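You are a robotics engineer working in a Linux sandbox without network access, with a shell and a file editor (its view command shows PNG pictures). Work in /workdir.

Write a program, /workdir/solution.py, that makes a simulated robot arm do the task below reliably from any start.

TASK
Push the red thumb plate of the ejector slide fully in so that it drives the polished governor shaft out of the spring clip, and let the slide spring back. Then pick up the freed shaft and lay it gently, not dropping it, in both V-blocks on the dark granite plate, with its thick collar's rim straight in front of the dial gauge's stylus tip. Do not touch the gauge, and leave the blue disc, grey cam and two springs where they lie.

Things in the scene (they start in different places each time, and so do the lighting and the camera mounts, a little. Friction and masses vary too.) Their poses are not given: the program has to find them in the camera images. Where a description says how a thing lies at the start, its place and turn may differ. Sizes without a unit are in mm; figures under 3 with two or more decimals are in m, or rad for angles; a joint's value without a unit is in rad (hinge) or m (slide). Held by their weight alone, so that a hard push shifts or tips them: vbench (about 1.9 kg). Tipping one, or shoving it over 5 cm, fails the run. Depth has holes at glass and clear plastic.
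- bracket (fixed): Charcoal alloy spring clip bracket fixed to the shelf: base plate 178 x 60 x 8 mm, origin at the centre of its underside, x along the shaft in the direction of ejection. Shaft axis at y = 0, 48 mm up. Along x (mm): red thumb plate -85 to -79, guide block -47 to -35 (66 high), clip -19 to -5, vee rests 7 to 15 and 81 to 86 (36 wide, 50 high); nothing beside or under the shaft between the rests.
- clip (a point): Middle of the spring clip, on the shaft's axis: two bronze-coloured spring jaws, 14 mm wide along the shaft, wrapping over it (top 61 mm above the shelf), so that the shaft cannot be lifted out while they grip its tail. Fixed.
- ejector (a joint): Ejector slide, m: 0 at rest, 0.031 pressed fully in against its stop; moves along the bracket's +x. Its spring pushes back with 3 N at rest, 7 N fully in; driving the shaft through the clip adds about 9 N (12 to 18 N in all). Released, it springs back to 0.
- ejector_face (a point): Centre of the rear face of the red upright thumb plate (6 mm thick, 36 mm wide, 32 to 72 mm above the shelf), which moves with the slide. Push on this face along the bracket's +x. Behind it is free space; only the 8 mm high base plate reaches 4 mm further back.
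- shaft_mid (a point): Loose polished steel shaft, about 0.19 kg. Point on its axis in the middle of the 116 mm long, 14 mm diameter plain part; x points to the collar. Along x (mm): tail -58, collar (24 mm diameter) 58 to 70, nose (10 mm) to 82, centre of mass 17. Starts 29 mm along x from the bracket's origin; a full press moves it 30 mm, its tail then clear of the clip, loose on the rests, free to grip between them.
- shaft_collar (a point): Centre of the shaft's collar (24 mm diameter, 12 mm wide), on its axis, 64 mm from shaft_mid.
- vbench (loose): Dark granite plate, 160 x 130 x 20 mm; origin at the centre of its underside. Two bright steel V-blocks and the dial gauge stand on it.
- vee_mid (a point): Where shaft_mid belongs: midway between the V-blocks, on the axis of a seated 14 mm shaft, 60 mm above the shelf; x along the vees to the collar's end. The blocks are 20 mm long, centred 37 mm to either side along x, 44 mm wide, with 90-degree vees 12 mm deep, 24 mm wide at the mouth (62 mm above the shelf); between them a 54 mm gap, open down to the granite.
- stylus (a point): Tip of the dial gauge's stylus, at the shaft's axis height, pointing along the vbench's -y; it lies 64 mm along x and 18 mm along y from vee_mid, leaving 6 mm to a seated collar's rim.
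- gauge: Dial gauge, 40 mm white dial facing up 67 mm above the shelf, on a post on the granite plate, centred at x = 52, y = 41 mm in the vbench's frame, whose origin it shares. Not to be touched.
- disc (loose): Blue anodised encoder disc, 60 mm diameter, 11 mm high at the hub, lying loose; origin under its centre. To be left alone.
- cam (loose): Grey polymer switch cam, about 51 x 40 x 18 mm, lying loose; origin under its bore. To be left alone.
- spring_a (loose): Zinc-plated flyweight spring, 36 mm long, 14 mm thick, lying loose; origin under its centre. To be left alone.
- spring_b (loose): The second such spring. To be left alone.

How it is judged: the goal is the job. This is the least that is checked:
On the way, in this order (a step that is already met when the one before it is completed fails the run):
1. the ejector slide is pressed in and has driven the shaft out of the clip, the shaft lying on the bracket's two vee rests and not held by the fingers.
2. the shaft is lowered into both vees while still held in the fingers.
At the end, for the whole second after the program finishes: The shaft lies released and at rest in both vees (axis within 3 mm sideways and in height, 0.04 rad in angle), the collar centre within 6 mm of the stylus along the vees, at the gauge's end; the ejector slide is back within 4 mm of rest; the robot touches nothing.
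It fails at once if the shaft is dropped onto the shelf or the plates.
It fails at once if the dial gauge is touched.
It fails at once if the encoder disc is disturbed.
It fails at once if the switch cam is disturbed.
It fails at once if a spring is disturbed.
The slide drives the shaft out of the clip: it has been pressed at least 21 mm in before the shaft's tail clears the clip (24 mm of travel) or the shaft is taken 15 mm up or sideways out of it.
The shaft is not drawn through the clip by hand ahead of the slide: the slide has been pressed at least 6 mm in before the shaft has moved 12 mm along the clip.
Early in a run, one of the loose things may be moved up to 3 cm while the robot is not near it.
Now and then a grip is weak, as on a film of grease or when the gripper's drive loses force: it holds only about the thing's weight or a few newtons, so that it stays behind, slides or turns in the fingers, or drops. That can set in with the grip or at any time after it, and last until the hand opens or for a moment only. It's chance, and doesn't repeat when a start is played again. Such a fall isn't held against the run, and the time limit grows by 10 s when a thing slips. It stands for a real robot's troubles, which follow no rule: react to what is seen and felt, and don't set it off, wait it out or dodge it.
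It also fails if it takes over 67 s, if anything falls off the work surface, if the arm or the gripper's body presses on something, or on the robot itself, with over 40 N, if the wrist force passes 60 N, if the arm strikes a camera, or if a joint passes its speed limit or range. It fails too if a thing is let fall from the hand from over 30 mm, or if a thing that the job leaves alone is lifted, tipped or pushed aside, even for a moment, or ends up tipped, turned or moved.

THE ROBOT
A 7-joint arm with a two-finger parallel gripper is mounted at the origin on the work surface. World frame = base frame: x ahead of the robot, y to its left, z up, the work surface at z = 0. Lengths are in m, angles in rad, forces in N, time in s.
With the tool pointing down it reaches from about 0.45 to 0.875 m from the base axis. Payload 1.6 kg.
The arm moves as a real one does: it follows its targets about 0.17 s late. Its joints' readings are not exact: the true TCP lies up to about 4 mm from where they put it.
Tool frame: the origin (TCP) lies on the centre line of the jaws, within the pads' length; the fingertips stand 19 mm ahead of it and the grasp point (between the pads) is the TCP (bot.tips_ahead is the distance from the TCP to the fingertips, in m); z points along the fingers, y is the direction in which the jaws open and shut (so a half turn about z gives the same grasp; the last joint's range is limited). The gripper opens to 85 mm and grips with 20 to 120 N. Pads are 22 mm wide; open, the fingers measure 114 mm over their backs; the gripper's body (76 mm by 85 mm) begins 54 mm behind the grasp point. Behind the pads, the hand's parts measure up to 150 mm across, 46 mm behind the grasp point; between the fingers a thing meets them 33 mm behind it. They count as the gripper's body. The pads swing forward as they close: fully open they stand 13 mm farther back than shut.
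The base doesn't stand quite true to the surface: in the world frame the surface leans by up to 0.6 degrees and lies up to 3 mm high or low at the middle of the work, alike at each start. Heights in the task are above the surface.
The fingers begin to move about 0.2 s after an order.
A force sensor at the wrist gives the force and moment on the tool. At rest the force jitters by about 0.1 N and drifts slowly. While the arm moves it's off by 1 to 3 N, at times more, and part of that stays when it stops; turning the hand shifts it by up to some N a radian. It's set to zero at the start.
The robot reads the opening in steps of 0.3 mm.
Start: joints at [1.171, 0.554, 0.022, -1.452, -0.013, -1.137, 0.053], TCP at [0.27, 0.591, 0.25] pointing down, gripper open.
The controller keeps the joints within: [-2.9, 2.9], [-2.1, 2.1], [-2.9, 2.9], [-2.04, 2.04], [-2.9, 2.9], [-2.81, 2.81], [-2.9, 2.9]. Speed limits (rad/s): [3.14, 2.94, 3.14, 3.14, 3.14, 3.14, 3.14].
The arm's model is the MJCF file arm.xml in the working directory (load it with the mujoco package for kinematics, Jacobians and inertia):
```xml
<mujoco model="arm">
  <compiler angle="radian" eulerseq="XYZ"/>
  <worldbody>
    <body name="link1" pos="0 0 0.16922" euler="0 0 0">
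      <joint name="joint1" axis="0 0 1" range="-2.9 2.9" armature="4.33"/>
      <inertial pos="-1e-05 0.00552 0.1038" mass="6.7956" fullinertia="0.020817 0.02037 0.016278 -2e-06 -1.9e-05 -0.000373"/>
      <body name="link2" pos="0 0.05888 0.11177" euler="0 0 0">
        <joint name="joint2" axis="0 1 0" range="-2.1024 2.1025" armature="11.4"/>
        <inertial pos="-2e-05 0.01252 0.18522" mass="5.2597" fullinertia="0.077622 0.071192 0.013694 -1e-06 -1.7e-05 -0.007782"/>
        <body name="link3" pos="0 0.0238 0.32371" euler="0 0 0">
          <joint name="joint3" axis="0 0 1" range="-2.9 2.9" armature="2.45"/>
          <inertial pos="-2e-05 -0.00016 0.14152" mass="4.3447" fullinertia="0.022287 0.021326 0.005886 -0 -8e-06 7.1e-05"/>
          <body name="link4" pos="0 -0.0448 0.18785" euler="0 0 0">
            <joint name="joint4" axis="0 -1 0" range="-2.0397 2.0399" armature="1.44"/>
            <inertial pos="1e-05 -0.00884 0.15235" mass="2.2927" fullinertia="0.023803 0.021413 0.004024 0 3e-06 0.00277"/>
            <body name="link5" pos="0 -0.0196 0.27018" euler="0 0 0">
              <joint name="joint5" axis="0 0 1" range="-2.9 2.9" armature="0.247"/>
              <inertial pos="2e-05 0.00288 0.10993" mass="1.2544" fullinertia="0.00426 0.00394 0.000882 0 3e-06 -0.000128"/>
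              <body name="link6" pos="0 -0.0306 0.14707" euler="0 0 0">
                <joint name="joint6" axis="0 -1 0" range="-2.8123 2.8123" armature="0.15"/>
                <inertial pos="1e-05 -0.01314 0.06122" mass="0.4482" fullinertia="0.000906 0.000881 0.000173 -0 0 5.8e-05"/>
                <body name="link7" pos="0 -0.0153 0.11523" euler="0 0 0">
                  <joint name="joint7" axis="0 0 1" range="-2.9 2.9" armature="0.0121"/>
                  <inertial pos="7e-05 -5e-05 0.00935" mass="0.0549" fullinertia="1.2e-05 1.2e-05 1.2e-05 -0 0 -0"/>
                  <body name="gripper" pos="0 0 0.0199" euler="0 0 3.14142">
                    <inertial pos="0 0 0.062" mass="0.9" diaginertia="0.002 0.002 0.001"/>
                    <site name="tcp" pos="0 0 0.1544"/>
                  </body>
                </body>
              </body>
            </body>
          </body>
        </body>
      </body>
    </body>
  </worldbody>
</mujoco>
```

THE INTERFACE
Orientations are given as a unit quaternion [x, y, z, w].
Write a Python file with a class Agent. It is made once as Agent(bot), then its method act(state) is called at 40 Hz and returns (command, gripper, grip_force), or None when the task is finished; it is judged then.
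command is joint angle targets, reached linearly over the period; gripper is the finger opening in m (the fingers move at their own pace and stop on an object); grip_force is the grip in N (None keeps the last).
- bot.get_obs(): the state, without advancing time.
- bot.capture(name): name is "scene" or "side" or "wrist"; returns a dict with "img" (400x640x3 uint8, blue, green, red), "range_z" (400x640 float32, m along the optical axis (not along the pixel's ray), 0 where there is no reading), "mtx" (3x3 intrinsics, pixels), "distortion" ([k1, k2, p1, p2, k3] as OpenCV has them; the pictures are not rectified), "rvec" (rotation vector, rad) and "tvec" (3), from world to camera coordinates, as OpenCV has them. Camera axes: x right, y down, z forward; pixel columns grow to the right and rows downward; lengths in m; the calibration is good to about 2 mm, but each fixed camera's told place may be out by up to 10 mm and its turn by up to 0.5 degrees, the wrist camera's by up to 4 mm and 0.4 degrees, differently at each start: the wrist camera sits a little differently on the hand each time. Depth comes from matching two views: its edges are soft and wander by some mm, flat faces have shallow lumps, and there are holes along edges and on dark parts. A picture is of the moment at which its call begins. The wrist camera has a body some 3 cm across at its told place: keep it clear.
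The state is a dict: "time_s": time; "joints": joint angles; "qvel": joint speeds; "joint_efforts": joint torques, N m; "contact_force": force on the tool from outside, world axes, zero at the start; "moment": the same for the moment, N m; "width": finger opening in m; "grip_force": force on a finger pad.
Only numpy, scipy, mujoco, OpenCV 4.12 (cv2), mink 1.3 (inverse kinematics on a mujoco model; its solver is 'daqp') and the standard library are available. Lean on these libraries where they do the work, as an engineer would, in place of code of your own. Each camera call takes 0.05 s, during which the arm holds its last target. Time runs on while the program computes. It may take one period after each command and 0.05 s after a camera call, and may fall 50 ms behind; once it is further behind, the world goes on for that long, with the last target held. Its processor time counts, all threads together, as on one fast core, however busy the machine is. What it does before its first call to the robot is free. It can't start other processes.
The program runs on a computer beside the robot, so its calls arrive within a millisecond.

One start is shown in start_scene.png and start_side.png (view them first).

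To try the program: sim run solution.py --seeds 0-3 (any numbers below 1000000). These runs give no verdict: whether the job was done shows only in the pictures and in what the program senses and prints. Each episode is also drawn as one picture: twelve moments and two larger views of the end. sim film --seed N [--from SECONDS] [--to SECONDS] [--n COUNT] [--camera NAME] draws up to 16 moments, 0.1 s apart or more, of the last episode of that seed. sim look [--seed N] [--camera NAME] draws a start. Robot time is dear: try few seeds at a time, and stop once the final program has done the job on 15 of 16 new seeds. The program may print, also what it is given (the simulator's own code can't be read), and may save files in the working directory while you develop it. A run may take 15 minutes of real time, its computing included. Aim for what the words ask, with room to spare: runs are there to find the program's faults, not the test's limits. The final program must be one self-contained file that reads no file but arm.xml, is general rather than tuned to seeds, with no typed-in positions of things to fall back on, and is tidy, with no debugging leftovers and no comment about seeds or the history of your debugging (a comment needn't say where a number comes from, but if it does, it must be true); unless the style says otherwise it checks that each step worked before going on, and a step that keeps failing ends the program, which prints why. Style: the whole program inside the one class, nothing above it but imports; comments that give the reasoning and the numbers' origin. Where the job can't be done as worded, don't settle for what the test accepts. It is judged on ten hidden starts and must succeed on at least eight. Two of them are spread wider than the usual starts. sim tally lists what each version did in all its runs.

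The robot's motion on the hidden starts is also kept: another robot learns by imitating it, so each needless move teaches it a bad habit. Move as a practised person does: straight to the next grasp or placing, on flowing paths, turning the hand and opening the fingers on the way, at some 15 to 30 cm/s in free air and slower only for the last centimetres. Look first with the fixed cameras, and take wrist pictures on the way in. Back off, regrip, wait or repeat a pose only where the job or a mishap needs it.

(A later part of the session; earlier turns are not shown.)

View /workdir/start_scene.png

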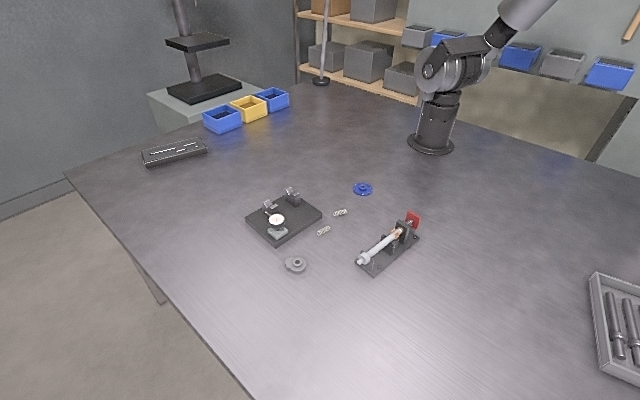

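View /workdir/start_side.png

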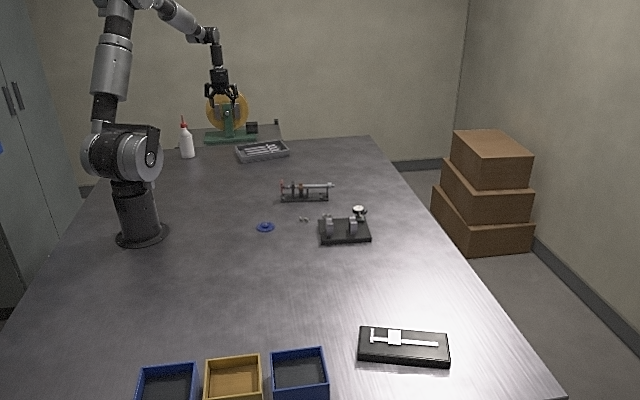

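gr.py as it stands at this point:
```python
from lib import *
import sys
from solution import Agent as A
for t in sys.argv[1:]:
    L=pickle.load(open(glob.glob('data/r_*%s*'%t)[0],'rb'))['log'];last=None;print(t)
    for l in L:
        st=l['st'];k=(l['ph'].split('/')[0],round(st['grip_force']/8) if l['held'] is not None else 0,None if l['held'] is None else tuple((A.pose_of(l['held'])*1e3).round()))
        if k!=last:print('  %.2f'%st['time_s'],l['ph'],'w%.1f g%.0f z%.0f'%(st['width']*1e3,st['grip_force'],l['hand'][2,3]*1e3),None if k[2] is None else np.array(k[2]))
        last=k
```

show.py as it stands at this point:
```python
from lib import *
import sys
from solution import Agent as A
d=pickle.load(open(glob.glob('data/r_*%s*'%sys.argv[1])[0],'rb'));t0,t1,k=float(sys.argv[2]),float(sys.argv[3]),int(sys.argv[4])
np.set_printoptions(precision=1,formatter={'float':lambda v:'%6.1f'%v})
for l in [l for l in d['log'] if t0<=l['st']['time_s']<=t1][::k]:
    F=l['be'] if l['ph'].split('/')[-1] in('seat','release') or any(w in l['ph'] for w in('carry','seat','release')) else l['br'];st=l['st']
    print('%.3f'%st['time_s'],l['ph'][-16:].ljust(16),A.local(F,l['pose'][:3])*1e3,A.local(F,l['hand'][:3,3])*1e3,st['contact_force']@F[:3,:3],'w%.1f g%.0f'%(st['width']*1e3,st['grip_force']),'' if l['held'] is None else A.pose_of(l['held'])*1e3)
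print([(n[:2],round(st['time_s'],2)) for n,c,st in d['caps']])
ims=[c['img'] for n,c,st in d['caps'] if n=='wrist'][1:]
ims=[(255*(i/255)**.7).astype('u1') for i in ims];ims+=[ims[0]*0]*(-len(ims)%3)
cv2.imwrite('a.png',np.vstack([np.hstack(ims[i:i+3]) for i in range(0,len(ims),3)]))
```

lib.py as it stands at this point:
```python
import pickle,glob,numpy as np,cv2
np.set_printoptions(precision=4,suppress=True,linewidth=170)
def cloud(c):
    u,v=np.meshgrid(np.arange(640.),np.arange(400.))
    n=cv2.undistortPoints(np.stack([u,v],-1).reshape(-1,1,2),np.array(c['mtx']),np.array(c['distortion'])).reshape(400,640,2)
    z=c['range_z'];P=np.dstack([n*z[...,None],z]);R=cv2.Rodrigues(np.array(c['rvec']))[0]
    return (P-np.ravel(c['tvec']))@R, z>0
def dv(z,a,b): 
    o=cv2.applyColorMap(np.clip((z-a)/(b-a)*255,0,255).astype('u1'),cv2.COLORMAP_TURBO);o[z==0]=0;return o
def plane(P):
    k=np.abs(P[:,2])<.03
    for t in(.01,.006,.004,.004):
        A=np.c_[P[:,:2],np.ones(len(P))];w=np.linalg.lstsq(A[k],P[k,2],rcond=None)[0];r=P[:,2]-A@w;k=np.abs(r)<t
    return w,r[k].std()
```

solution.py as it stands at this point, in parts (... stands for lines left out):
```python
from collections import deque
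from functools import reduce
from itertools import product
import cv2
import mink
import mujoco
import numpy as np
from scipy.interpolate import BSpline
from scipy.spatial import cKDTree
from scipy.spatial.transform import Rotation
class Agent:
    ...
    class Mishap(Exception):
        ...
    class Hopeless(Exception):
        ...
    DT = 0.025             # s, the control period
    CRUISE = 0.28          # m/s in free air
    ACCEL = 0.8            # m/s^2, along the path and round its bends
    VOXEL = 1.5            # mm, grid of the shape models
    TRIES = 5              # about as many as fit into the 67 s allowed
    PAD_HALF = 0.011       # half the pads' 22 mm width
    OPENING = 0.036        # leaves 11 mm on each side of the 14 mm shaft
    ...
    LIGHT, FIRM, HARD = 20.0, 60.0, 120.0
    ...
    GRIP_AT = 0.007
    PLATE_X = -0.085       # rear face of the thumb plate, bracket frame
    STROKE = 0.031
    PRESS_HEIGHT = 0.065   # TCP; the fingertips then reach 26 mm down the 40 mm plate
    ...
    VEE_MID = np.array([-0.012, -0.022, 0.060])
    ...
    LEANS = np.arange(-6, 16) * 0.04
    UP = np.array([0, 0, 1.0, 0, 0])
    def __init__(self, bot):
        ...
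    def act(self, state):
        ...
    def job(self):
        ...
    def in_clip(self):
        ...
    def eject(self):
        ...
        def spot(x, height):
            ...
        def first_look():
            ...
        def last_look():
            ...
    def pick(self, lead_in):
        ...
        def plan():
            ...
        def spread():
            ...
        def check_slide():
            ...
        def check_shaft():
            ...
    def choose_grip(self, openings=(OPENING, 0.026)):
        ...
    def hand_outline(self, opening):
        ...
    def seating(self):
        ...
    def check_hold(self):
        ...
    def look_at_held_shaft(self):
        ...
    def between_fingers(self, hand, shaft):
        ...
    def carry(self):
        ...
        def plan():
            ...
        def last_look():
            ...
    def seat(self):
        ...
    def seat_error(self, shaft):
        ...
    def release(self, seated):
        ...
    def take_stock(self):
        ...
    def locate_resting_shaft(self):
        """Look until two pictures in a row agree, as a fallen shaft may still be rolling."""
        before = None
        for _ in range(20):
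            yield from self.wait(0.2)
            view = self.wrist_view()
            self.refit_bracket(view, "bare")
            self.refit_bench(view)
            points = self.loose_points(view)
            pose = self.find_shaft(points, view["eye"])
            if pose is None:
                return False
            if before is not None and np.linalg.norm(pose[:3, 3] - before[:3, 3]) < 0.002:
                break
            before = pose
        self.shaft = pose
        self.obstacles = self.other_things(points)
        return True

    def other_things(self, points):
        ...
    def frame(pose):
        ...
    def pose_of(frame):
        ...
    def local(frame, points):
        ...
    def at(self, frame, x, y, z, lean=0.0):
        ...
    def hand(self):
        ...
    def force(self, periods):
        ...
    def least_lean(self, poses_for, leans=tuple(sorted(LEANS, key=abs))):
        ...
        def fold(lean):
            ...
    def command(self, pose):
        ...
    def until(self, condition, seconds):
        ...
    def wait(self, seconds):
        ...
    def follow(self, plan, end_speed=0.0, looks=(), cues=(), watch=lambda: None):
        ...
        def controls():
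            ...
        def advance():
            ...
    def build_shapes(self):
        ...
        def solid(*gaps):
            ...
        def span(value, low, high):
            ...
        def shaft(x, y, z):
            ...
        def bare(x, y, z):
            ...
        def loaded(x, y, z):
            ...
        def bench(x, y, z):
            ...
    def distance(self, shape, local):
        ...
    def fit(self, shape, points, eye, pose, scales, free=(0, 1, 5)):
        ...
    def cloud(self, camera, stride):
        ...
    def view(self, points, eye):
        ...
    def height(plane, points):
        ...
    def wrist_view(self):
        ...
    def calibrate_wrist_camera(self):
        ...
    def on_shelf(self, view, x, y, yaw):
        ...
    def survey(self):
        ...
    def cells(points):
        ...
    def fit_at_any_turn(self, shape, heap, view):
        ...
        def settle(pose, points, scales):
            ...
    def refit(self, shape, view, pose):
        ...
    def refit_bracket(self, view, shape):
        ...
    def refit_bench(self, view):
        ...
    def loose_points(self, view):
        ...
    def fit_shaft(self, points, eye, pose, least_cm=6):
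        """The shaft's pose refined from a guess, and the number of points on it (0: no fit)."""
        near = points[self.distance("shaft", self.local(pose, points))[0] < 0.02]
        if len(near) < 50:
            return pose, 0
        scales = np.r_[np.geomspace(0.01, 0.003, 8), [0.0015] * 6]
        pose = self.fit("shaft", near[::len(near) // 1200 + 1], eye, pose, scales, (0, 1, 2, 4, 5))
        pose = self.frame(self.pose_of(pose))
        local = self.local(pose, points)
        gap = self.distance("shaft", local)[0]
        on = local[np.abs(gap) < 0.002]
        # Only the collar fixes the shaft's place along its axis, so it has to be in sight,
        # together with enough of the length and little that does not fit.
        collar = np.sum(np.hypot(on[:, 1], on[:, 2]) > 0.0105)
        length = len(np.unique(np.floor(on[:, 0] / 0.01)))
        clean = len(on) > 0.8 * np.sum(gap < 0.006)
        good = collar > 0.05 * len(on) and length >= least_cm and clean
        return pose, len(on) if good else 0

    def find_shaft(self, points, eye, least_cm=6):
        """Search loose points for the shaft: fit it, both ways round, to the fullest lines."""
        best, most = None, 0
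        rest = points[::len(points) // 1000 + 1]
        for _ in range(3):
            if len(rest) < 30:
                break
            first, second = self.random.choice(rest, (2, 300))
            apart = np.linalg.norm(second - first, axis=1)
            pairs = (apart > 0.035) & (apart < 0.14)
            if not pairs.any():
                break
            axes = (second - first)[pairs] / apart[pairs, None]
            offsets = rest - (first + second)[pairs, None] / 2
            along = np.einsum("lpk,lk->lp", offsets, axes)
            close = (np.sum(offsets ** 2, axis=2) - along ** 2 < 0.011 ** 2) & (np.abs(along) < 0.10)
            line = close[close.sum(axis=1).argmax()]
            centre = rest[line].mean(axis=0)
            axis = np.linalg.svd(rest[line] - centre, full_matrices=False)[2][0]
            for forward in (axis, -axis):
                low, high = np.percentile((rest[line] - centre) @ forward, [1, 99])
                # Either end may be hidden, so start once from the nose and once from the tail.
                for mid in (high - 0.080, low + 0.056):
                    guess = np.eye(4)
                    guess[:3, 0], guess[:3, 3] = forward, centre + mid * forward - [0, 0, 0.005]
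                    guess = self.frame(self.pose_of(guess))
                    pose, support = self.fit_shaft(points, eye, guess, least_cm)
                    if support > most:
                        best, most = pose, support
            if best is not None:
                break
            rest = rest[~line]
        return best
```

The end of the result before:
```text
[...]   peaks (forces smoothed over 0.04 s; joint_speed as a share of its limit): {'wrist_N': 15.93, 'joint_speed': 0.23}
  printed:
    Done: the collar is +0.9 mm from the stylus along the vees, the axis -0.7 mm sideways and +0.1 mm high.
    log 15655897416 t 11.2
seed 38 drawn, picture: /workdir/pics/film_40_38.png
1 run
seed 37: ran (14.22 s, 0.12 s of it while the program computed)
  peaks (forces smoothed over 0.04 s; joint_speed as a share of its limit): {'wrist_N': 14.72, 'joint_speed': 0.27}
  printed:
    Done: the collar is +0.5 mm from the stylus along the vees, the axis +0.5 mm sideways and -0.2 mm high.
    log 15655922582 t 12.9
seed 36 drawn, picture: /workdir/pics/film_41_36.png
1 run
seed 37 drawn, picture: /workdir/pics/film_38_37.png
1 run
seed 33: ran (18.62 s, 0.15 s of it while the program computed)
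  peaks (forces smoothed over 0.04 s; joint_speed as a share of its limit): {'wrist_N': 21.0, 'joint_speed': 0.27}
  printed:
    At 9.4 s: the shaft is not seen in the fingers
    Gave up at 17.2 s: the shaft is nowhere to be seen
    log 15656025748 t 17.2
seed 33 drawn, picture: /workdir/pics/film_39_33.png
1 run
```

```bash
cd /workdir; python3 gr.py 986672 897416 922582 025748; python3 show.py 025748 9 18 20
```

View /workdir/a.png

```text
986672
  0.00 eject/follow w85.5 g0 z250 None
  4.30 pick/follow w-0.0 g7 z65 None
  6.78 carry/follow w12.0 g58 z49 [-7.  0. -1.  0.  1.]
  7.62 carry/follow w13.4 g11 z141 [-7.  0. -1.  0.  1.]
  7.65 carry/follow w13.7 g3 z142 [-7.  0. -1.  0.  1.]
  7.92 carry/follow w12.0 g55 z151 [-7.  0. -1.  0.  1.]
  7.95 carry/follow w10.3 g119 z151 [-7.  0. -1.  0.  1.]
  8.00 carry/follow w10.3 g117 z151 [-8.  1. -1. -7. 10.]
  8.40 carry/follow w10.3 g117 z147 [-8.  1. -1. -6.  8.]
  8.78 carry/follow w10.3 g117 z123 [ -8.   1.  -1. -10.  11.]
  9.22 seat w10.3 g117 z69 [ -8.   1.  -1. -10.  11.]
  9.88 release/until w10.3 g118 z62 None
  10.95  w36.0 g0 z128 None
897416
  0.00 eject/follow w85.5 g0 z250 None
  3.79 pick/follow w0.0 g5 z61 None
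  6.39 carry/follow w12.3 g61 z44 [-7.  0. -1.  0.  1.]
  6.42 carry/follow w12.3 g58 z44 [-7.  0. -1.  0.  1.]
  7.24 carry/follow w13.4 g12 z128 [-7.  0. -1.  0.  1.]
  7.27 carry/follow w13.7 g5 z130 [-7.  0. -1.  0.  1.]
  7.29 carry/follow w13.7 g4 z131 [-7.  0. -1.  0.  1.]
  8.37 carry/follow w13.7 g3 z142 [-8.  1. -0. -5. 12.]
  8.79 carry/follow w13.7 g3 z135 [-8.  1. -0. -6. 11.]
  9.14 carry/follow w13.7 g3 z115 [-8.  1. -0. -6. 12.]
  9.59 seat w13.7 g3 z64 [-8.  1. -0. -6. 12.]
  10.17 seat w13.7 g4 z57 [-8.  1. -0. -6. 12.]
  10.19 release/until w13.7 g4 z57 None
  11.24  w36.0 g0 z123 None
922582
  0.00 eject/follow w85.5 g0 z250 None
  5.92 pick/follow w0.0 g6 z63 None
  8.43 carry/follow w12.3 g60 z46 [-8. -0. -1. -0.  1.]
  8.45 carry/follow w12.0 g58 z46 [-8. -0. -1. -0.  1.]
  9.28 carry/follow w13.4 g10 z133 [-8. -0. -1. -0.  1.]
  9.30 carry/follow w13.7 g2 z134 [-8. -0. -1. -0.  1.]
  9.40 carry/follow w12.3 g57 z138 [-8. -0. -1. -0.  1.]
  9.43 carry/follow w10.6 g117 z139 [-8. -0. -1. -0.  1.]
  9.93 carry/follow w10.6 g117 z145 [-9.  1. -1. -6. 32.]
  10.30 carry/follow w10.6 g117 z140 [-9.  1. -1. -8. 34.]
  10.68 carry/follow w10.6 g117 z118 [-9.  0. -1. -7. 34.]
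  11.10 seat w10.6 g117 z66 [-9.  0. -1. -7. 34.]
  11.80 release/until w10.6 g118 z58 None
  12.88  w36.0 g0 z124 None
025748
  0.00 eject/follow w85.5 g0 z250 None
  5.38 pick/follow w-0.0 g7 z63 None
  7.83 carry/follow w12.0 g60 z47 [-7.  0. -1. -0.  1.]
  8.57 carry/follow w13.4 g9 z130 [-7.  0. -1. -0.  1.]
  8.60 carry/follow w14.0 g2 z133 [-7.  0. -1. -0.  1.]
  9.43 take_stock/follow w14.0 g0 z151 [-7.  0. -1. -0.  1.]
  9.65 take_stock/until w14.0 g0 z149 None
  17.23  w36.0 g0 z260 None
9.000 carry/follow     [  45.4 -227.1  147.7] [  48.5 -277.7  147.2] [   1.2   -1.3   -0.9] w14.0 g0 [  -7.4    0.1   -0.8   -0.4    1.1]
9.550 stock/wait/until [   6.0  273.6  150.6] [   7.3  272.1  151.5] [   0.3    0.5   -0.2] w14.0 g0 [  -7.4    0.1   -0.8   -0.4    1.1]
10.100 shaft/wait/until [   6.0  273.6  150.6] [   6.2  273.4  150.8] [   0.7    0.1    0.0] w36.0 g0 
10.750 ake_stock/follow [  11.1  274.7  153.9] [  10.3  274.5  151.3] [   0.8    0.3   -0.0] w36.0 g0 
11.250 ake_stock/follow [  34.5  284.1  228.0] [  26.7  281.8  202.6] [   1.4   -0.4    0.2] w36.0 g0 
11.750 shaft/wait/until [  38.9  285.8  241.9] [  38.4  286.2  240.8] [   0.5   -0.0   -0.1] w36.0 g0 
12.300 ake_stock/follow [ 108.8  314.9  253.9] [  72.7  300.2  251.1] [   0.1   -0.5    1.0] w36.0 g0 
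12.800 ake_stock/follow [ 152.9  332.7  261.0] [ 145.8  329.6  259.3] [   1.2    0.5    0.1] w36.0 g0 
13.350 ake_stock/follow [ 135.5  353.9  261.1] [ 151.4  334.1  260.9] [   1.3   -0.8    0.4] w36.0 g0 
13.850 ake_stock/follow [  40.3  445.4  261.6] [  75.5  415.4  262.0] [   0.8    0.4   -0.6] w36.0 g0 
14.350 ake_stock/follow [  -9.0  481.5  261.8] [   1.4  474.5  262.0] [   0.4    0.4   -0.1] w36.0 g0 
14.900 ake_stock/follow [  -1.8  471.3  261.8] [  -9.8  481.8  261.6] [   0.6    0.3   -0.1] w36.0 g0 
15.400 ake_stock/follow [  66.2  361.3  261.7] [  41.9  405.9  261.7] [   0.6    1.3    0.3] w36.0 g0 
15.900 ake_stock/follow [ 116.8  231.0  261.8] [ 101.4  279.1  261.7] [   1.0   -0.4   -0.1] w36.0 g0 
16.400 ake_stock/follow [ 137.8  129.1  262.0] [ 133.8  155.8  261.9] [  -0.2   -0.4   -0.2] w36.0 g0 
16.900 shaft/wait/until [ 139.9  111.7  262.1] [ 139.8  112.7  262.2] [   0.1   -0.1   -0.0] w36.0 g0 
[('wr', 0.0), ('sc', 0.0), ('wr', 3.12), ('wr', 3.62), ('wr', 6.45), ('wr', 6.83), ('wr', 9.2), ('wr', 9.65), ('wr', 10.15), ('wr', 10.4), ('wr', 10.65), ('wr', 11.8), ('wr', 13.07), ('wr', 14.7), ('wr', 16.98), ('wr', 17.23)]
```

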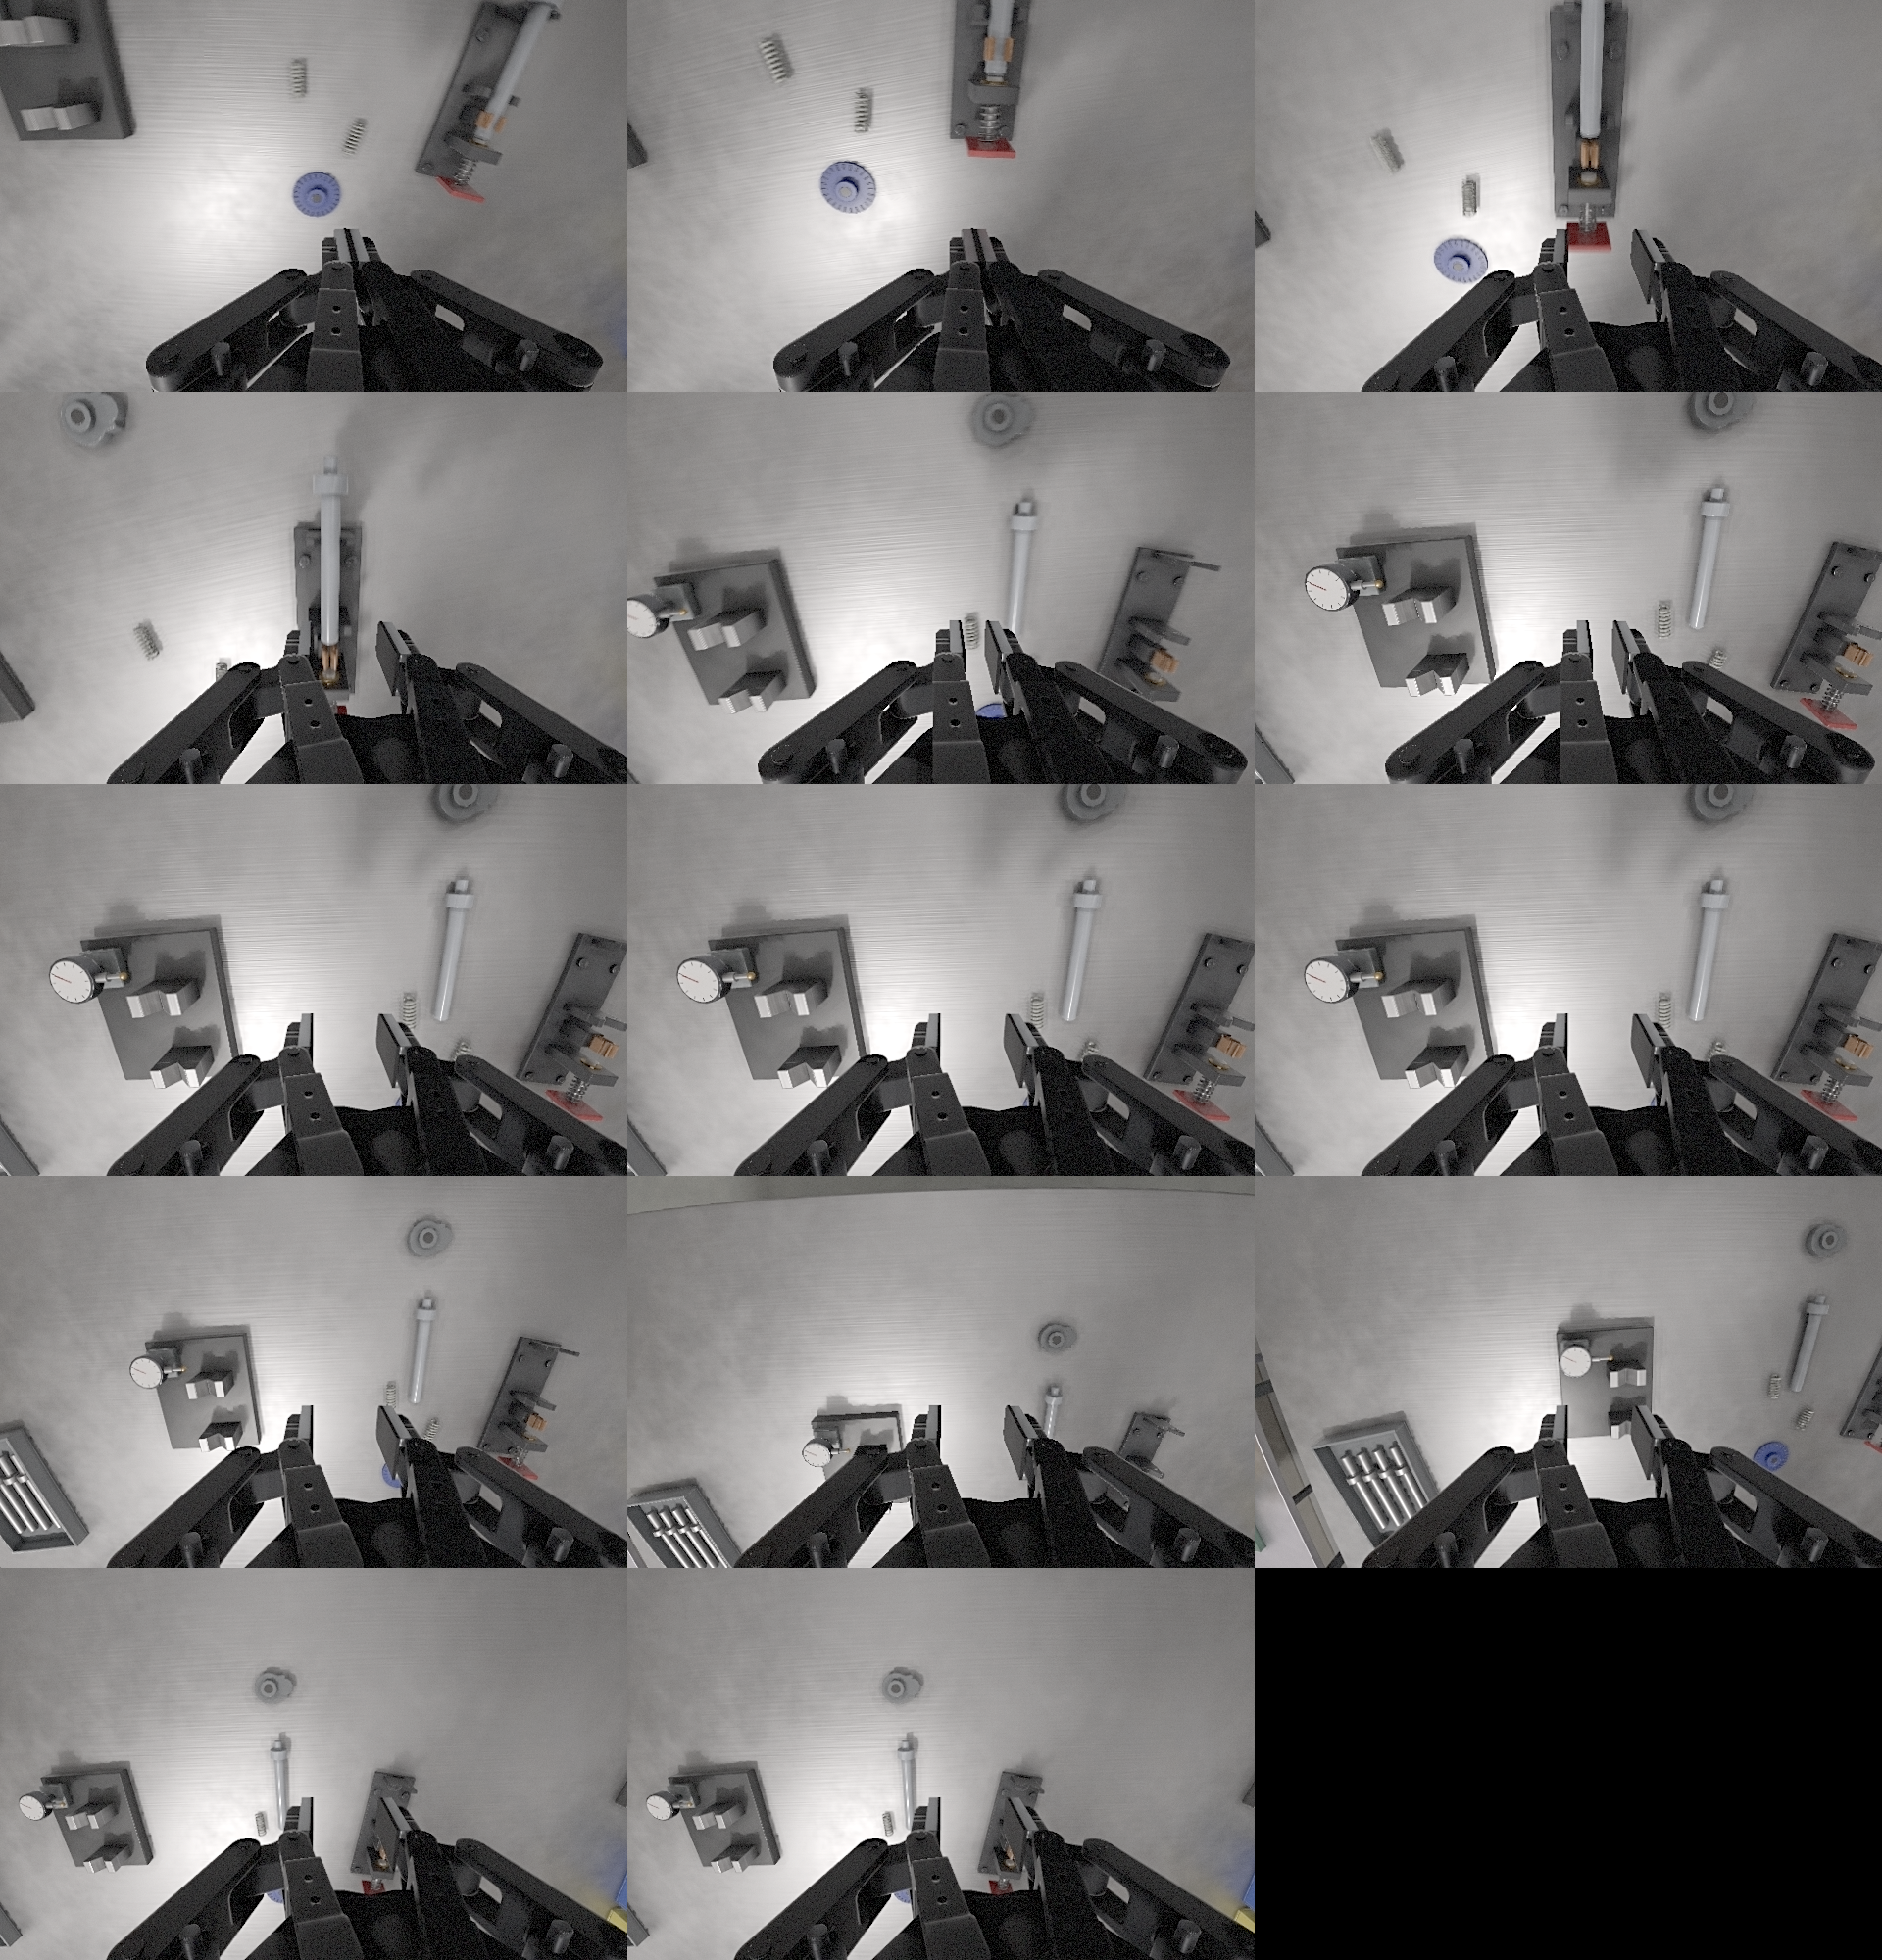

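```bash
cd /workdir; cat > off7.py <<'E'
from lib import *
src=open('solution.py').read().replace("        return pose, len(on) if good else 0","        self.dbg.append((len(on),int(collar),length,round(len(on)/max(1,np.sum(gap<.006)),2),(pose[:3,3]*1e3).round(),round(pose[0,0])))\n        return pose, len(on) if good else 0")
g={};exec(src,g)
class Bot:
    def capture(s,n):return s.d[n]
b=Bot();a=g['Agent'](b);a.clutter=np.zeros((100,200),bool);a.clutter[:,150:]=1
d=pickle.load(open(glob.glob('data/r_*025748*')[0],'rb'));a.camera_shift=d['shift'];print(d['shift']);o=[]
for n,c,st in d['caps'][8:]:
    l=[l for l in d['log'] if l['st']['time_s']==st['time_s']][0]
    a.bracket,a.bench,a.shaft,a.state=l['br'],l['be'],l['sh'],st;b.d={n:c};v=a.wrist_view();P=a.loose_points(v);a.dbg=[];r=a.find_shaft(P,v['eye']);print(st['time_s'],r is not None,len(P))
    for x in a.dbg[:4]:print('   ',x)
    W,ok=cloud(c);o.append(cv2.resize(dv(W[...,2]*ok,-.005,.03)[60:280,250:600],None,fx=1.3,fy=1.3))
cv2.imwrite('a.png',np.vstack([np.hstack(o[:4]),np.hstack(o[4:8])]))
E
python3 off7.py
```

View /workdir/a.png

```text
[-0.0042  0.0009  0.    ]
10.15 True 1327
    (410, 0, 14, np.float64(0.71), array([671., -12.,   9.]), -1)
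    (317, 1, 11, np.float64(0.5), array([731.,  -7.,  11.]), -1)
    (375, 34, 11, np.float64(0.56), array([711.,  -8.,  10.]), 1)
    (540, 70, 15, np.float64(0.87), array([640., -10.,   7.]), 1)
10.4 True 1291
    (374, 1, 13, np.float64(0.7), array([679., -12.,   9.]), -1)
    (294, 0, 11, np.float64(0.48), array([730.,  -7.,  11.]), -1)
    (351, 34, 11, np.float64(0.55), array([711.,  -8.,  10.]), 1)
    (406, 0, 13, np.float64(0.74), array([655., -11.,   8.]), 1)
10.65 False 1328
    (394, 2, 14, np.float64(0.7), array([676., -12.,   9.]), -1)
    (293, 2, 11, np.float64(0.47), array([730.,  -7.,  11.]), -1)
    (368, 38, 11, np.float64(0.57), array([711.,  -8.,  10.]), 1)
    (425, 1, 13, np.float64(0.74), array([652., -11.,   8.]), 1)
11.8 False 805
    (168, 0, 12, np.float64(0.61), array([690., -11.,   9.]), -1)
    (171, 0, 12, np.float64(0.51), array([739.,  -6.,  11.]), -1)
    (194, 54, 11, np.float64(0.52), array([721.,  -9.,   8.]), 1)
    (198, 0, 12, np.float64(0.68), array([658., -10.,   8.]), 1)
13.075 False 414
    (122, 1, 11, np.float64(0.51), array([739.,  -3.,   9.]), -1)
    (122, 0, 11, np.float64(0.51), array([744.,  -3.,  10.]), -1)
    (147, 45, 10, np.float64(0.56), array([725.,  -7.,   7.]), 1)
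    (120, 9, 10, np.float64(0.49), array([714.,  -6.,   9.]), 1)
14.7 False 773
    (163, 7, 13, np.float64(0.65), array([679., -10.,   7.]), -1)
    (145, 1, 11, np.float64(0.51), array([733.,  -5.,   9.]), -1)
    (179, 37, 11, np.float64(0.6), array([718.,  -6.,   6.]), 1)
    (183, 1, 13, np.float64(0.66), array([648.,  -9.,   6.]), 1)
16.975 False 788
    (143, 0, 13, np.float64(0.66), array([681.,  -9.,   9.]), -1)
    (131, 0, 11, np.float64(0.47), array([745.,  -9.,  11.]), -1)
    (149, 26, 11, np.float64(0.51), array([726., -10.,   9.]), 1)
    (172, 11, 14, np.float64(0.76), array([649.,  -8.,   7.]), 1)
17.225 False 751
    (138, 0, 13, np.float64(0.63), array([686.,  -8.,  10.]), -1)
    (131, 3, 10, np.float64(0.47), array([750.,  -8.,  11.]), -1)
    (150, 31, 10, np.float64(0.5), array([726.,  -8.,   9.]), 1)
    (155, 0, 12, np.float64(0.71), array([660.,  -8.,   8.]), 1)
```

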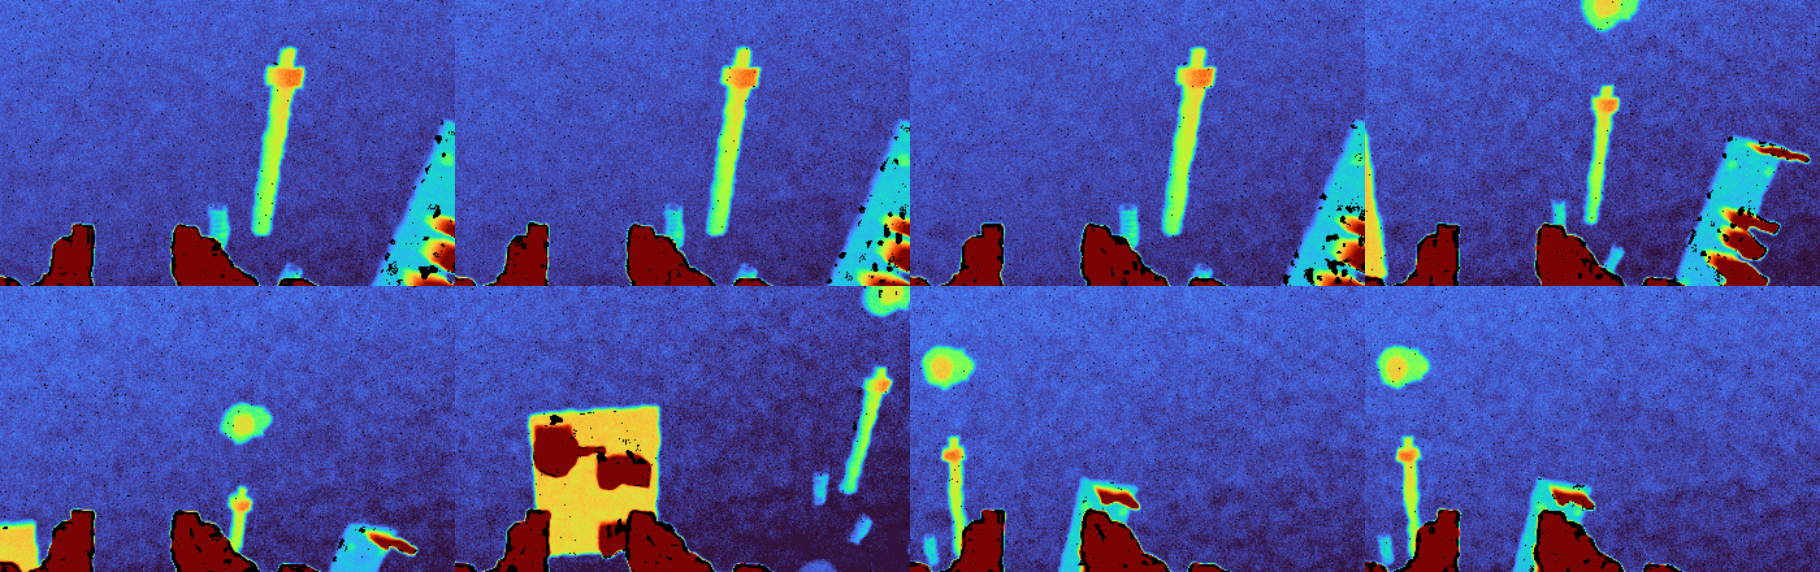

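```bash
cd /workdir; python3 - <<'E'
s=open('solution.py').read()
def rep(a,b):
    global s
    assert s.count(a)==1,a;s=s.replace(a,b)
def between(a,b,new):
    global s
    i=s.index(a);j=s.index(b,i) if b else len(s);s=s[:i]+new+s[j:]
between("    def find_shaft",None,'''    def find_shaft(self, points, eye, least_cm=6):
        """Search loose points for the shaft along their fullest lines; None if it isn't there."""
        rest = points[::len(points) // 1000 + 1]
        for _ in range(4):
            if len(rest) < 30:
                break
            first, second = self.random.choice(rest, (2, 300))
            apart = np.linalg.norm(second - first, axis=1)
            pairs = (apart > 0.03) & (apart < 0.14)
            if not pairs.any():
                break
            axes = (second - first)[pairs] / apart[pairs, None]
            offsets = rest - (first + second)[pairs, None] / 2
            along = np.einsum("lpk,lk->lp", offsets, axes)
            across = np.sum(offsets ** 2, axis=2) - along ** 2
            close = (across < 0.011 ** 2) & (np.abs(along) < 0.08)
            line = close[close.sum(axis=1).argmax()]
            fits = [self.fit_shaft(points, eye, guess, least_cm)
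                    for guess in self.shaft_guesses(rest[line], rest, eye)]
            pose, support = max(fits, key=lambda fit: fit[1])
            if support:
                return pose
            rest = rest[~line]
        return None

    def shaft_guesses(self, line, points, eye):
        """For each way round, the place along a line of points where the shaft fits best."""
        centre = line.mean(axis=0)
        axis = np.linalg.svd(line - centre, full_matrices=False)[2][0]
        shifts = np.arange(-0.09, 0.09, 0.004)
        for forward in (axis, -axis):
            # The points lie on the near side of the shaft, about 5 mm off its axis.
            pose = np.eye(4)
            pose[:3, 0] = forward
            pose[:3, 3] = centre + 0.005 * (centre - eye) / np.linalg.norm(centre - eye)
            pose = self.fit("shaft", line, eye, self.frame(self.pose_of(pose)), [0.002] * 6,
                            (1, 2, 4, 5))
            local = self.local(pose, points)
            local = local[np.hypot(local[:, 1], local[:, 2]) < 0.016]
            gaps = np.array([self.distance("shaft", local - [x, 0, 0])[0] for x in shifts])
            shift = shifts[np.exp(-(gaps / 0.002) ** 2).sum(axis=1).argmax()]
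            yield pose @ self.frame([shift, 0, 0, 0, 0])
''')
rep("len(on) > 0.8 * np.sum","len(on) > 0.7 * np.sum")
rep('''            if pose is None:
                return False
            if before is not None and np.linalg.norm(pose[:3, 3] - before[:3, 3]) < 0.002:
                break
            before = pose
        self.shaft = pose
        self.obstacles = self.other_things(points)
        return True
''','''            if pose is None and before is None:
                break
            if pose is not None and before is not None:
                if np.linalg.norm(pose[:3, 3] - before[:3, 3]) < 0.003:
                    self.shaft = pose
                    self.obstacles = self.other_things(points)
                    return True
            before = pose
        return False
''')
open('solution.py','w').write(s)
E
python3 off7.py
cat > off8.py <<'E'
from lib import *
import time
from solution import Agent
class Bot:
    def capture(s,n):return s.d[n]
b=Bot();a=Agent(b);N=0;T=0
for f in sorted(glob.glob('data/r_*'))[2:]:
    d=pickle.load(open(f,'rb'));b.d={n:c for n,c,st in d['caps'][:2]};a.state=d['caps'][0][2];a.bracket=None;a.calibrate_wrist_camera();a.survey()
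    for i,(n,c,st) in enumerate(d['caps']):
        if i<5:continue
        l=[l for l in d['log'] if l['st']['time_s']==st['time_s']][0]
        a.bracket,a.bench,a.held,a.state,a.shaft=l['br'],l['be'],l['held'],st,l['sh']
        b.d={n:c};v=a.wrist_view();a.refit_bracket(v,'bare');P=a.loose_points(v);t=time.time();p=a.find_shaft(P,v['eye']);T=max(T,time.time()-t);N+=1
        ref=l['sh'] if a.held is None else v['hand']@a.held
        if p is None or np.linalg.norm(p[:3,3]-ref[:3,3])>.003:print(f[-10:],i,l['ph'],None if p is None else (a.pose_of(p)*1e3).round())
print(N,T)
E
python3 off8.py
```

```text
[-0.0042  0.0009  0.    ]
10.15 True 1327
    (451, 1, 14, np.float64(0.73), array([655., -11.,   8.]), -1)
    (600, 91, 15, np.float64(0.96), array([634., -10.,   7.]), 1)
10.4 True 1291
    (429, 0, 13, np.float64(0.72), array([654., -11.,   8.]), -1)
    (584, 86, 15, np.float64(0.97), array([635., -10.,   7.]), 1)
10.65 True 1328
    (449, 0, 14, np.float64(0.74), array([655., -11.,   8.]), -1)
    (595, 83, 15, np.float64(0.96), array([634., -10.,   7.]), 1)
11.8 True 805
    (221, 0, 15, np.float64(0.68), array([654., -10.,   8.]), -1)
    (193, 53, 11, np.float64(0.52), array([721.,  -9.,   8.]), 1)
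    (214, 0, 14, np.float64(0.69), array([649., -10.,   7.]), -1)
    (294, 46, 15, np.float64(0.9), array([635., -10.,   6.]), 1)
13.075 False 414
    (122, 0, 11, np.float64(0.5), array([741.,  -3.,   9.]), -1)
    (148, 45, 10, np.float64(0.57), array([725.,  -7.,   7.]), 1)
    (110, 29, 10, np.float64(0.54), array([760., -11.,   8.]), -1)
    (101, 17, 9, np.float64(0.43), array([731., -10.,   8.]), 1)
14.7 True 773
    (191, 3, 14, np.float64(0.64), array([649., -10.,   6.]), -1)
    (265, 39, 15, np.float64(0.87), array([629.,  -9.,   5.]), 1)
16.975 True 788
    (146, 28, 10, np.float64(0.58), array([765.,  -9.,  11.]), -1)
    (159, 41, 11, np.float64(0.54), array([726.,  -8.,   9.]), 1)
    (98, 0, 5, np.float64(0.54), array([791., -47.,  -1.]), 0)
    (125, 39, 6, np.float64(0.57), array([790., -68.,  -1.]), 0)
17.225 True 751
    (146, 31, 10, np.float64(0.57), array([765.,  -8.,  10.]), -1)
    (152, 22, 10, np.float64(0.5), array([726.,  -9.,   9.]), 1)
    (93, 0, 5, np.float64(0.51), array([790., -47.,   1.]), 0)
    (115, 46, 6, np.float64(0.55), array([789., -70.,   1.]), 0)
622834.pkl 6 carry/follow [ 594.   91.  134. -369.    5.]
622834.pkl 7 carry/follow [ 580.  -13.  144. -395.   -5.]
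622834.pkl 8 carry/follow [ 555.  -87.  122. -415.   -8.]
622834.pkl 9 release/until [ 550. -100.   59. -409.    6.]
647820.pkl 6 carry/follow None
647820.pkl 7 carry/follow None
663156.pkl 6 carry/follow [ 618. -127.  155. -303.    8.]
663156.pkl 7 carry/follow [ 586. -229.  142. -305.   -5.]
663228.pkl 6 carry/follow [641. -10. 141. -89.   4.]
663228.pkl 9 release/until None
747763.pkl 6 carry/follow [ 618.   36.  146. -145.    6.]
747763.pkl 7 carry/follow [ 594.  -59.  144. -157.    1.]
747763.pkl 8 carry/follow [ 560. -136.  122. -163.   -9.]
747763.pkl 9 release/until [ 550. -150.   62. -161.    5.]
062967.pkl 6 carry/follow None
062967.pkl 8 carry/follow None
422496.pkl 6 carry/follow [577. -94.  89. -34.  11.]
422496.pkl 7 take_stock/until [ 559. -156.    6. -203.  -47.]
422496.pkl 8 take_stock/locate_resting_shaft/wait/until [ 555. -172.    6. -266.  -47.]
095304.pkl 6 carry/follow [ 559.   87.   45. -392.   -3.]
095304.pkl 10 carry/follow None
095304.pkl 11 carry/follow None
095304.pkl 12 carry/follow None
424626.pkl 8 carry/follow None
424626.pkl 9 release/until [ 556.  230.   61. -364.   -1.]
894132.pkl 6 carry/follow [ 603.    6.  150. -335.    0.]
894132.pkl 7 carry/follow [ 553. -106.  144. -356.   -0.]
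894132.pkl 8 carry/follow [ 502. -170.  120. -357.  -10.]
894132.pkl 9 release/until None
113665.pkl 6 carry/follow [594.  61. 145. 233.   4.]
113665.pkl 7 carry/follow [537. 137. 144. 326.   1.]
113665.pkl 8 carry/follow None
113665.pkl 9 release/until [462. 204.  60. 420.   6.]
307932.pkl 6 carry/follow [ 543. -168.  139.  157.    2.]
307932.pkl 8 carry/follow [601.   8. 120. 292. -13.]
307932.pkl 9 release/until [599.  22.  58. 290.   0.]
348365.pkl 6 carry/follow [ 602.   -1.  143. -299.    4.]
348365.pkl 7 carry/follow None
348365.pkl 8 carry/follow [ 669. -225.  126. 2931.  138.]
348365.pkl 9 release/until [ 626. -230.   64. -264.   14.]
802732.pkl 6 carry/follow None
802732.pkl 7 carry/follow [ 513.   -6.  142. -243.   -4.]
802732.pkl 8 carry/follow None
802732.pkl 9 release/until None
944555.pkl 6 carry/follow [ 586. -105.  139.   30.    1.]
944555.pkl 7 carry/follow None
944555.pkl 8 carry/follow [ 480. -240.  122.  226.  -11.]
944555.pkl 9 release/until [ 469. -249.   59.  247.   -3.]
453748.pkl 6 carry/follow None
453748.pkl 7 carry/follow None
453748.pkl 8 carry/follow [ 616.  221.  115. -276.   -9.]
453748.pkl 9 release/until [ 607.  235.   57. -281.   -6.]
506038.pkl 9 release/until None
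489350.pkl 6 carry/follow None
489350.pkl 7 carry/follow [ 535.    5.  139. -117. -162.]
489350.pkl 8 carry/follow None
489350.pkl 9 release/until None
262305.pkl 6 carry/follow [ 624.  -34.  153. -190.    4.]
262305.pkl 7 carry/follow [ 633.   84.  142. -243.   -3.]
262305.pkl 8 carry/follow [ 627.  168.  119. -289.  -10.]
262305.pkl 9 release/until [ 621.  188.   59. -313.    2.]
218188.pkl 6 take_stock/locate_resting_shaft/wait/until [ 751.  -72.    2. 1810.  -40.]
218188.pkl 7 pick/follow [ 748.  -72.    2. 1776.  -35.]
218188.pkl 9 carry/follow None
218188.pkl 10 carry/follow [546. 149. 143. 430. -39.]
218188.pkl 11 carry/follow [508. 227. 116. 353. -17.]
218188.pkl 17 carry/follow [500. 243.  92. 352.   4.]
218188.pkl 18 release/until [509. 245.  57. 370.  14.]
233714.pkl 6 take_stock/locate_resting_shaft/wait/until [599. -34.  11. 131. -42.]
233714.pkl 9 carry/follow [565. 114. 156. 139. -19.]
233714.pkl 10 carry/follow [515. 214. 148. 141. -13.]
233714.pkl 11 carry/follow [464. 280. 121. 142. -11.]
233714.pkl 12 release/until [453. 288.  60. 135.  -1.]
282950.pkl 6 carry/follow [636. -26.   7. -83. -49.]
282950.pkl 7 take_stock/follow [635. -14.   7. -31. -50.]
282950.pkl 8 take_stock/follow [634. -14.   7. -30. -55.]
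282950.pkl 9 take_stock/follow [634. -14.   7. -31. -52.]
282950.pkl 10  [635. -14.   7. -32. -53.]
525811.pkl 6 carry/follow [ 564. -125.   37.  263.   83.]
525811.pkl 7 take_stock/until [ 563. -183.   11.   82.  -47.]
525811.pkl 8 take_stock/locate_resting_shaft/wait/until [ 562. -185.   11.   43.  -47.]
897416.pkl 6 carry/follow None
897416.pkl 7 carry/follow None
897416.pkl 8 carry/follow [  553.  -292.   117. -2758.   140.]
897416.pkl 9 release/until [ 503. -327.   57.  323.   -0.]
922582.pkl 9 release/until None
986672.pkl 6 carry/follow [605. -21. 151.  32.  12.]
986672.pkl 7 carry/follow [ 583. -125.  146.    8.   -3.]
986672.pkl 8 carry/follow [ 553. -201.  123.  -30.   -6.]
986672.pkl 9 release/until [ 545. -214.   61.  -21.    3.]
025748.pkl 6 carry/follow [635. -23.   7. -89. -48.]
025748.pkl 7 take_stock/until [635. -10.   7. -42. -51.]
025748.pkl 8 take_stock/locate_resting_shaft/wait/until [634. -10.   7. -41. -51.]
025748.pkl 9 take_stock/locate_resting_shaft/wait/until [635. -10.   7. -33. -50.]
025748.pkl 10 take_stock/follow [634. -10.   7. -40. -51.]
025748.pkl 11 take_stock/follow [635. -10.   6. -26. -51.]
025748.pkl 12 take_stock/follow None
025748.pkl 13 take_stock/follow [629.  -9.   5. -51. -47.]
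025748.pkl 14 take_stock/locate_resting_shaft/wait/until [639.  -8.   7. -19. -52.]
025748.pkl 15  [639.  -8.   7. -18. -51.]
211 0.13616466522216797
```

```bash
cd /workdir; python3 - <<'E'
s=open('solution.py').read()
def rep(a,b):
    global s
    assert s.count(a)==1,a;s=s.replace(a,b)
def between(a,b,new):
    global s
    i=s.index(a);j=s.index(b,i) if b else len(s);s=s[:i]+new+s[j:]
between("    def shaft_guesses",None,'''    def shaft_guesses(self, line, eye):
        """The three best of rough fits started all along a line of points, both ways round."""
        centre = line.mean(axis=0)
        axis = np.linalg.svd(line - centre, full_matrices=False)[2][0]
        # The points lie on the near side of the shaft, about 5 mm off its axis.
        centre += 0.005 * (centre - eye) / np.linalg.norm(centre - eye)
        line, fits = line[::len(line) // 150 + 1], []
        for forward, shift in product((axis, -axis), np.arange(-0.072, 0.05, 0.008)):
            pose = np.eye(4)
            pose[:3, 0], pose[:3, 3] = forward, centre + shift * forward
            pose = self.fit("shaft", line, eye, self.frame(self.pose_of(pose)),
                            np.geomspace(0.005, 0.002, 5), (0, 1, 2, 4, 5))
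            gap = self.distance("shaft", self.local(pose, line))[0]
            fits.append((np.sum(np.exp(-(gap / 0.0015) ** 2)), pose))
        return [pose for _, pose in sorted(fits, key=lambda fit: -fit[0])[:3]]
''')
rep("self.shaft_guesses(rest[line], rest, eye)","self.shaft_guesses(rest[line], eye)")
rep("def find_shaft(self, points, eye, least_cm=6)","def find_shaft(self, points, eye, least_cm=8)")
rep('''        good = collar > 0.05 * len(on) and length >= least_cm and clean
''','''        # Lying down, the axis is 7 mm up at the tail and 12 mm at the collar; a fit that is
        # sunk into the shelf has caught some other thing.
        ends = pose[:3, 3] + np.outer([-0.058, 0.064], pose[:3, 0])
        sunk = np.any(self.height(self.shelf, ends) < [0.003, 0.008])
        good = collar > 0.05 * len(on) and length >= least_cm and clean and not sunk
''')
open('solution.py','w').write(s)
E
sed -i "s/t=time.time();p=a.find_shaft(P,v\['eye'\])/P=P if a.held is None or 'w' in 'x' else P[np.linalg.norm(P-v['hand'][:3,3],axis=1)<.13];t=time.time();p=a.find_shaft(P,v['eye'],8 if a.held is None and i!=9 else 4)/" off8.py; python3 off8.py
```

```text
422496.pkl 6 carry/follow [577. -94.  89. -34.  11.]
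422496.pkl 7 take_stock/until [ 559. -156.    6. -203.  -47.]
422496.pkl 8 take_stock/locate_resting_shaft/wait/until [ 555. -172.    6. -266.  -47.]
095304.pkl 6 carry/follow [ 559.   87.   45. -392.   -3.]
218188.pkl 6 take_stock/locate_resting_shaft/wait/until [ 573. -182.    6.  405.  -48.]
233714.pkl 6 take_stock/locate_resting_shaft/wait/until [599. -34.  11. 131. -42.]
282950.pkl 6 carry/follow None
282950.pkl 7 take_stock/follow None
282950.pkl 8 take_stock/follow None
282950.pkl 9 take_stock/follow None
282950.pkl 10  None
525811.pkl 6 carry/follow [ 564. -125.   37.  263.   82.]
525811.pkl 7 take_stock/until [ 563. -183.   11.   82.  -47.]
525811.pkl 8 take_stock/locate_resting_shaft/wait/until [ 562. -185.   11.   44.  -47.]
025748.pkl 6 carry/follow None
025748.pkl 7 take_stock/until [634. -10.   7. -42. -51.]
025748.pkl 8 take_stock/locate_resting_shaft/wait/until [634. -10.   7. -41. -51.]
025748.pkl 9 take_stock/locate_resting_shaft/wait/until [635. -10.   7. -33. -50.]
025748.pkl 10 take_stock/follow [634. -10.   7. -40. -52.]
025748.pkl 11 take_stock/follow [635. -10.   6. -26. -51.]
025748.pkl 12 take_stock/follow None
025748.pkl 13 take_stock/follow None
025748.pkl 14 take_stock/locate_resting_shaft/wait/until [639.  -8.   7. -19. -52.]
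025748.pkl 15  [639.  -8.   7. -18. -51.]
211 0.3674297332763672
```

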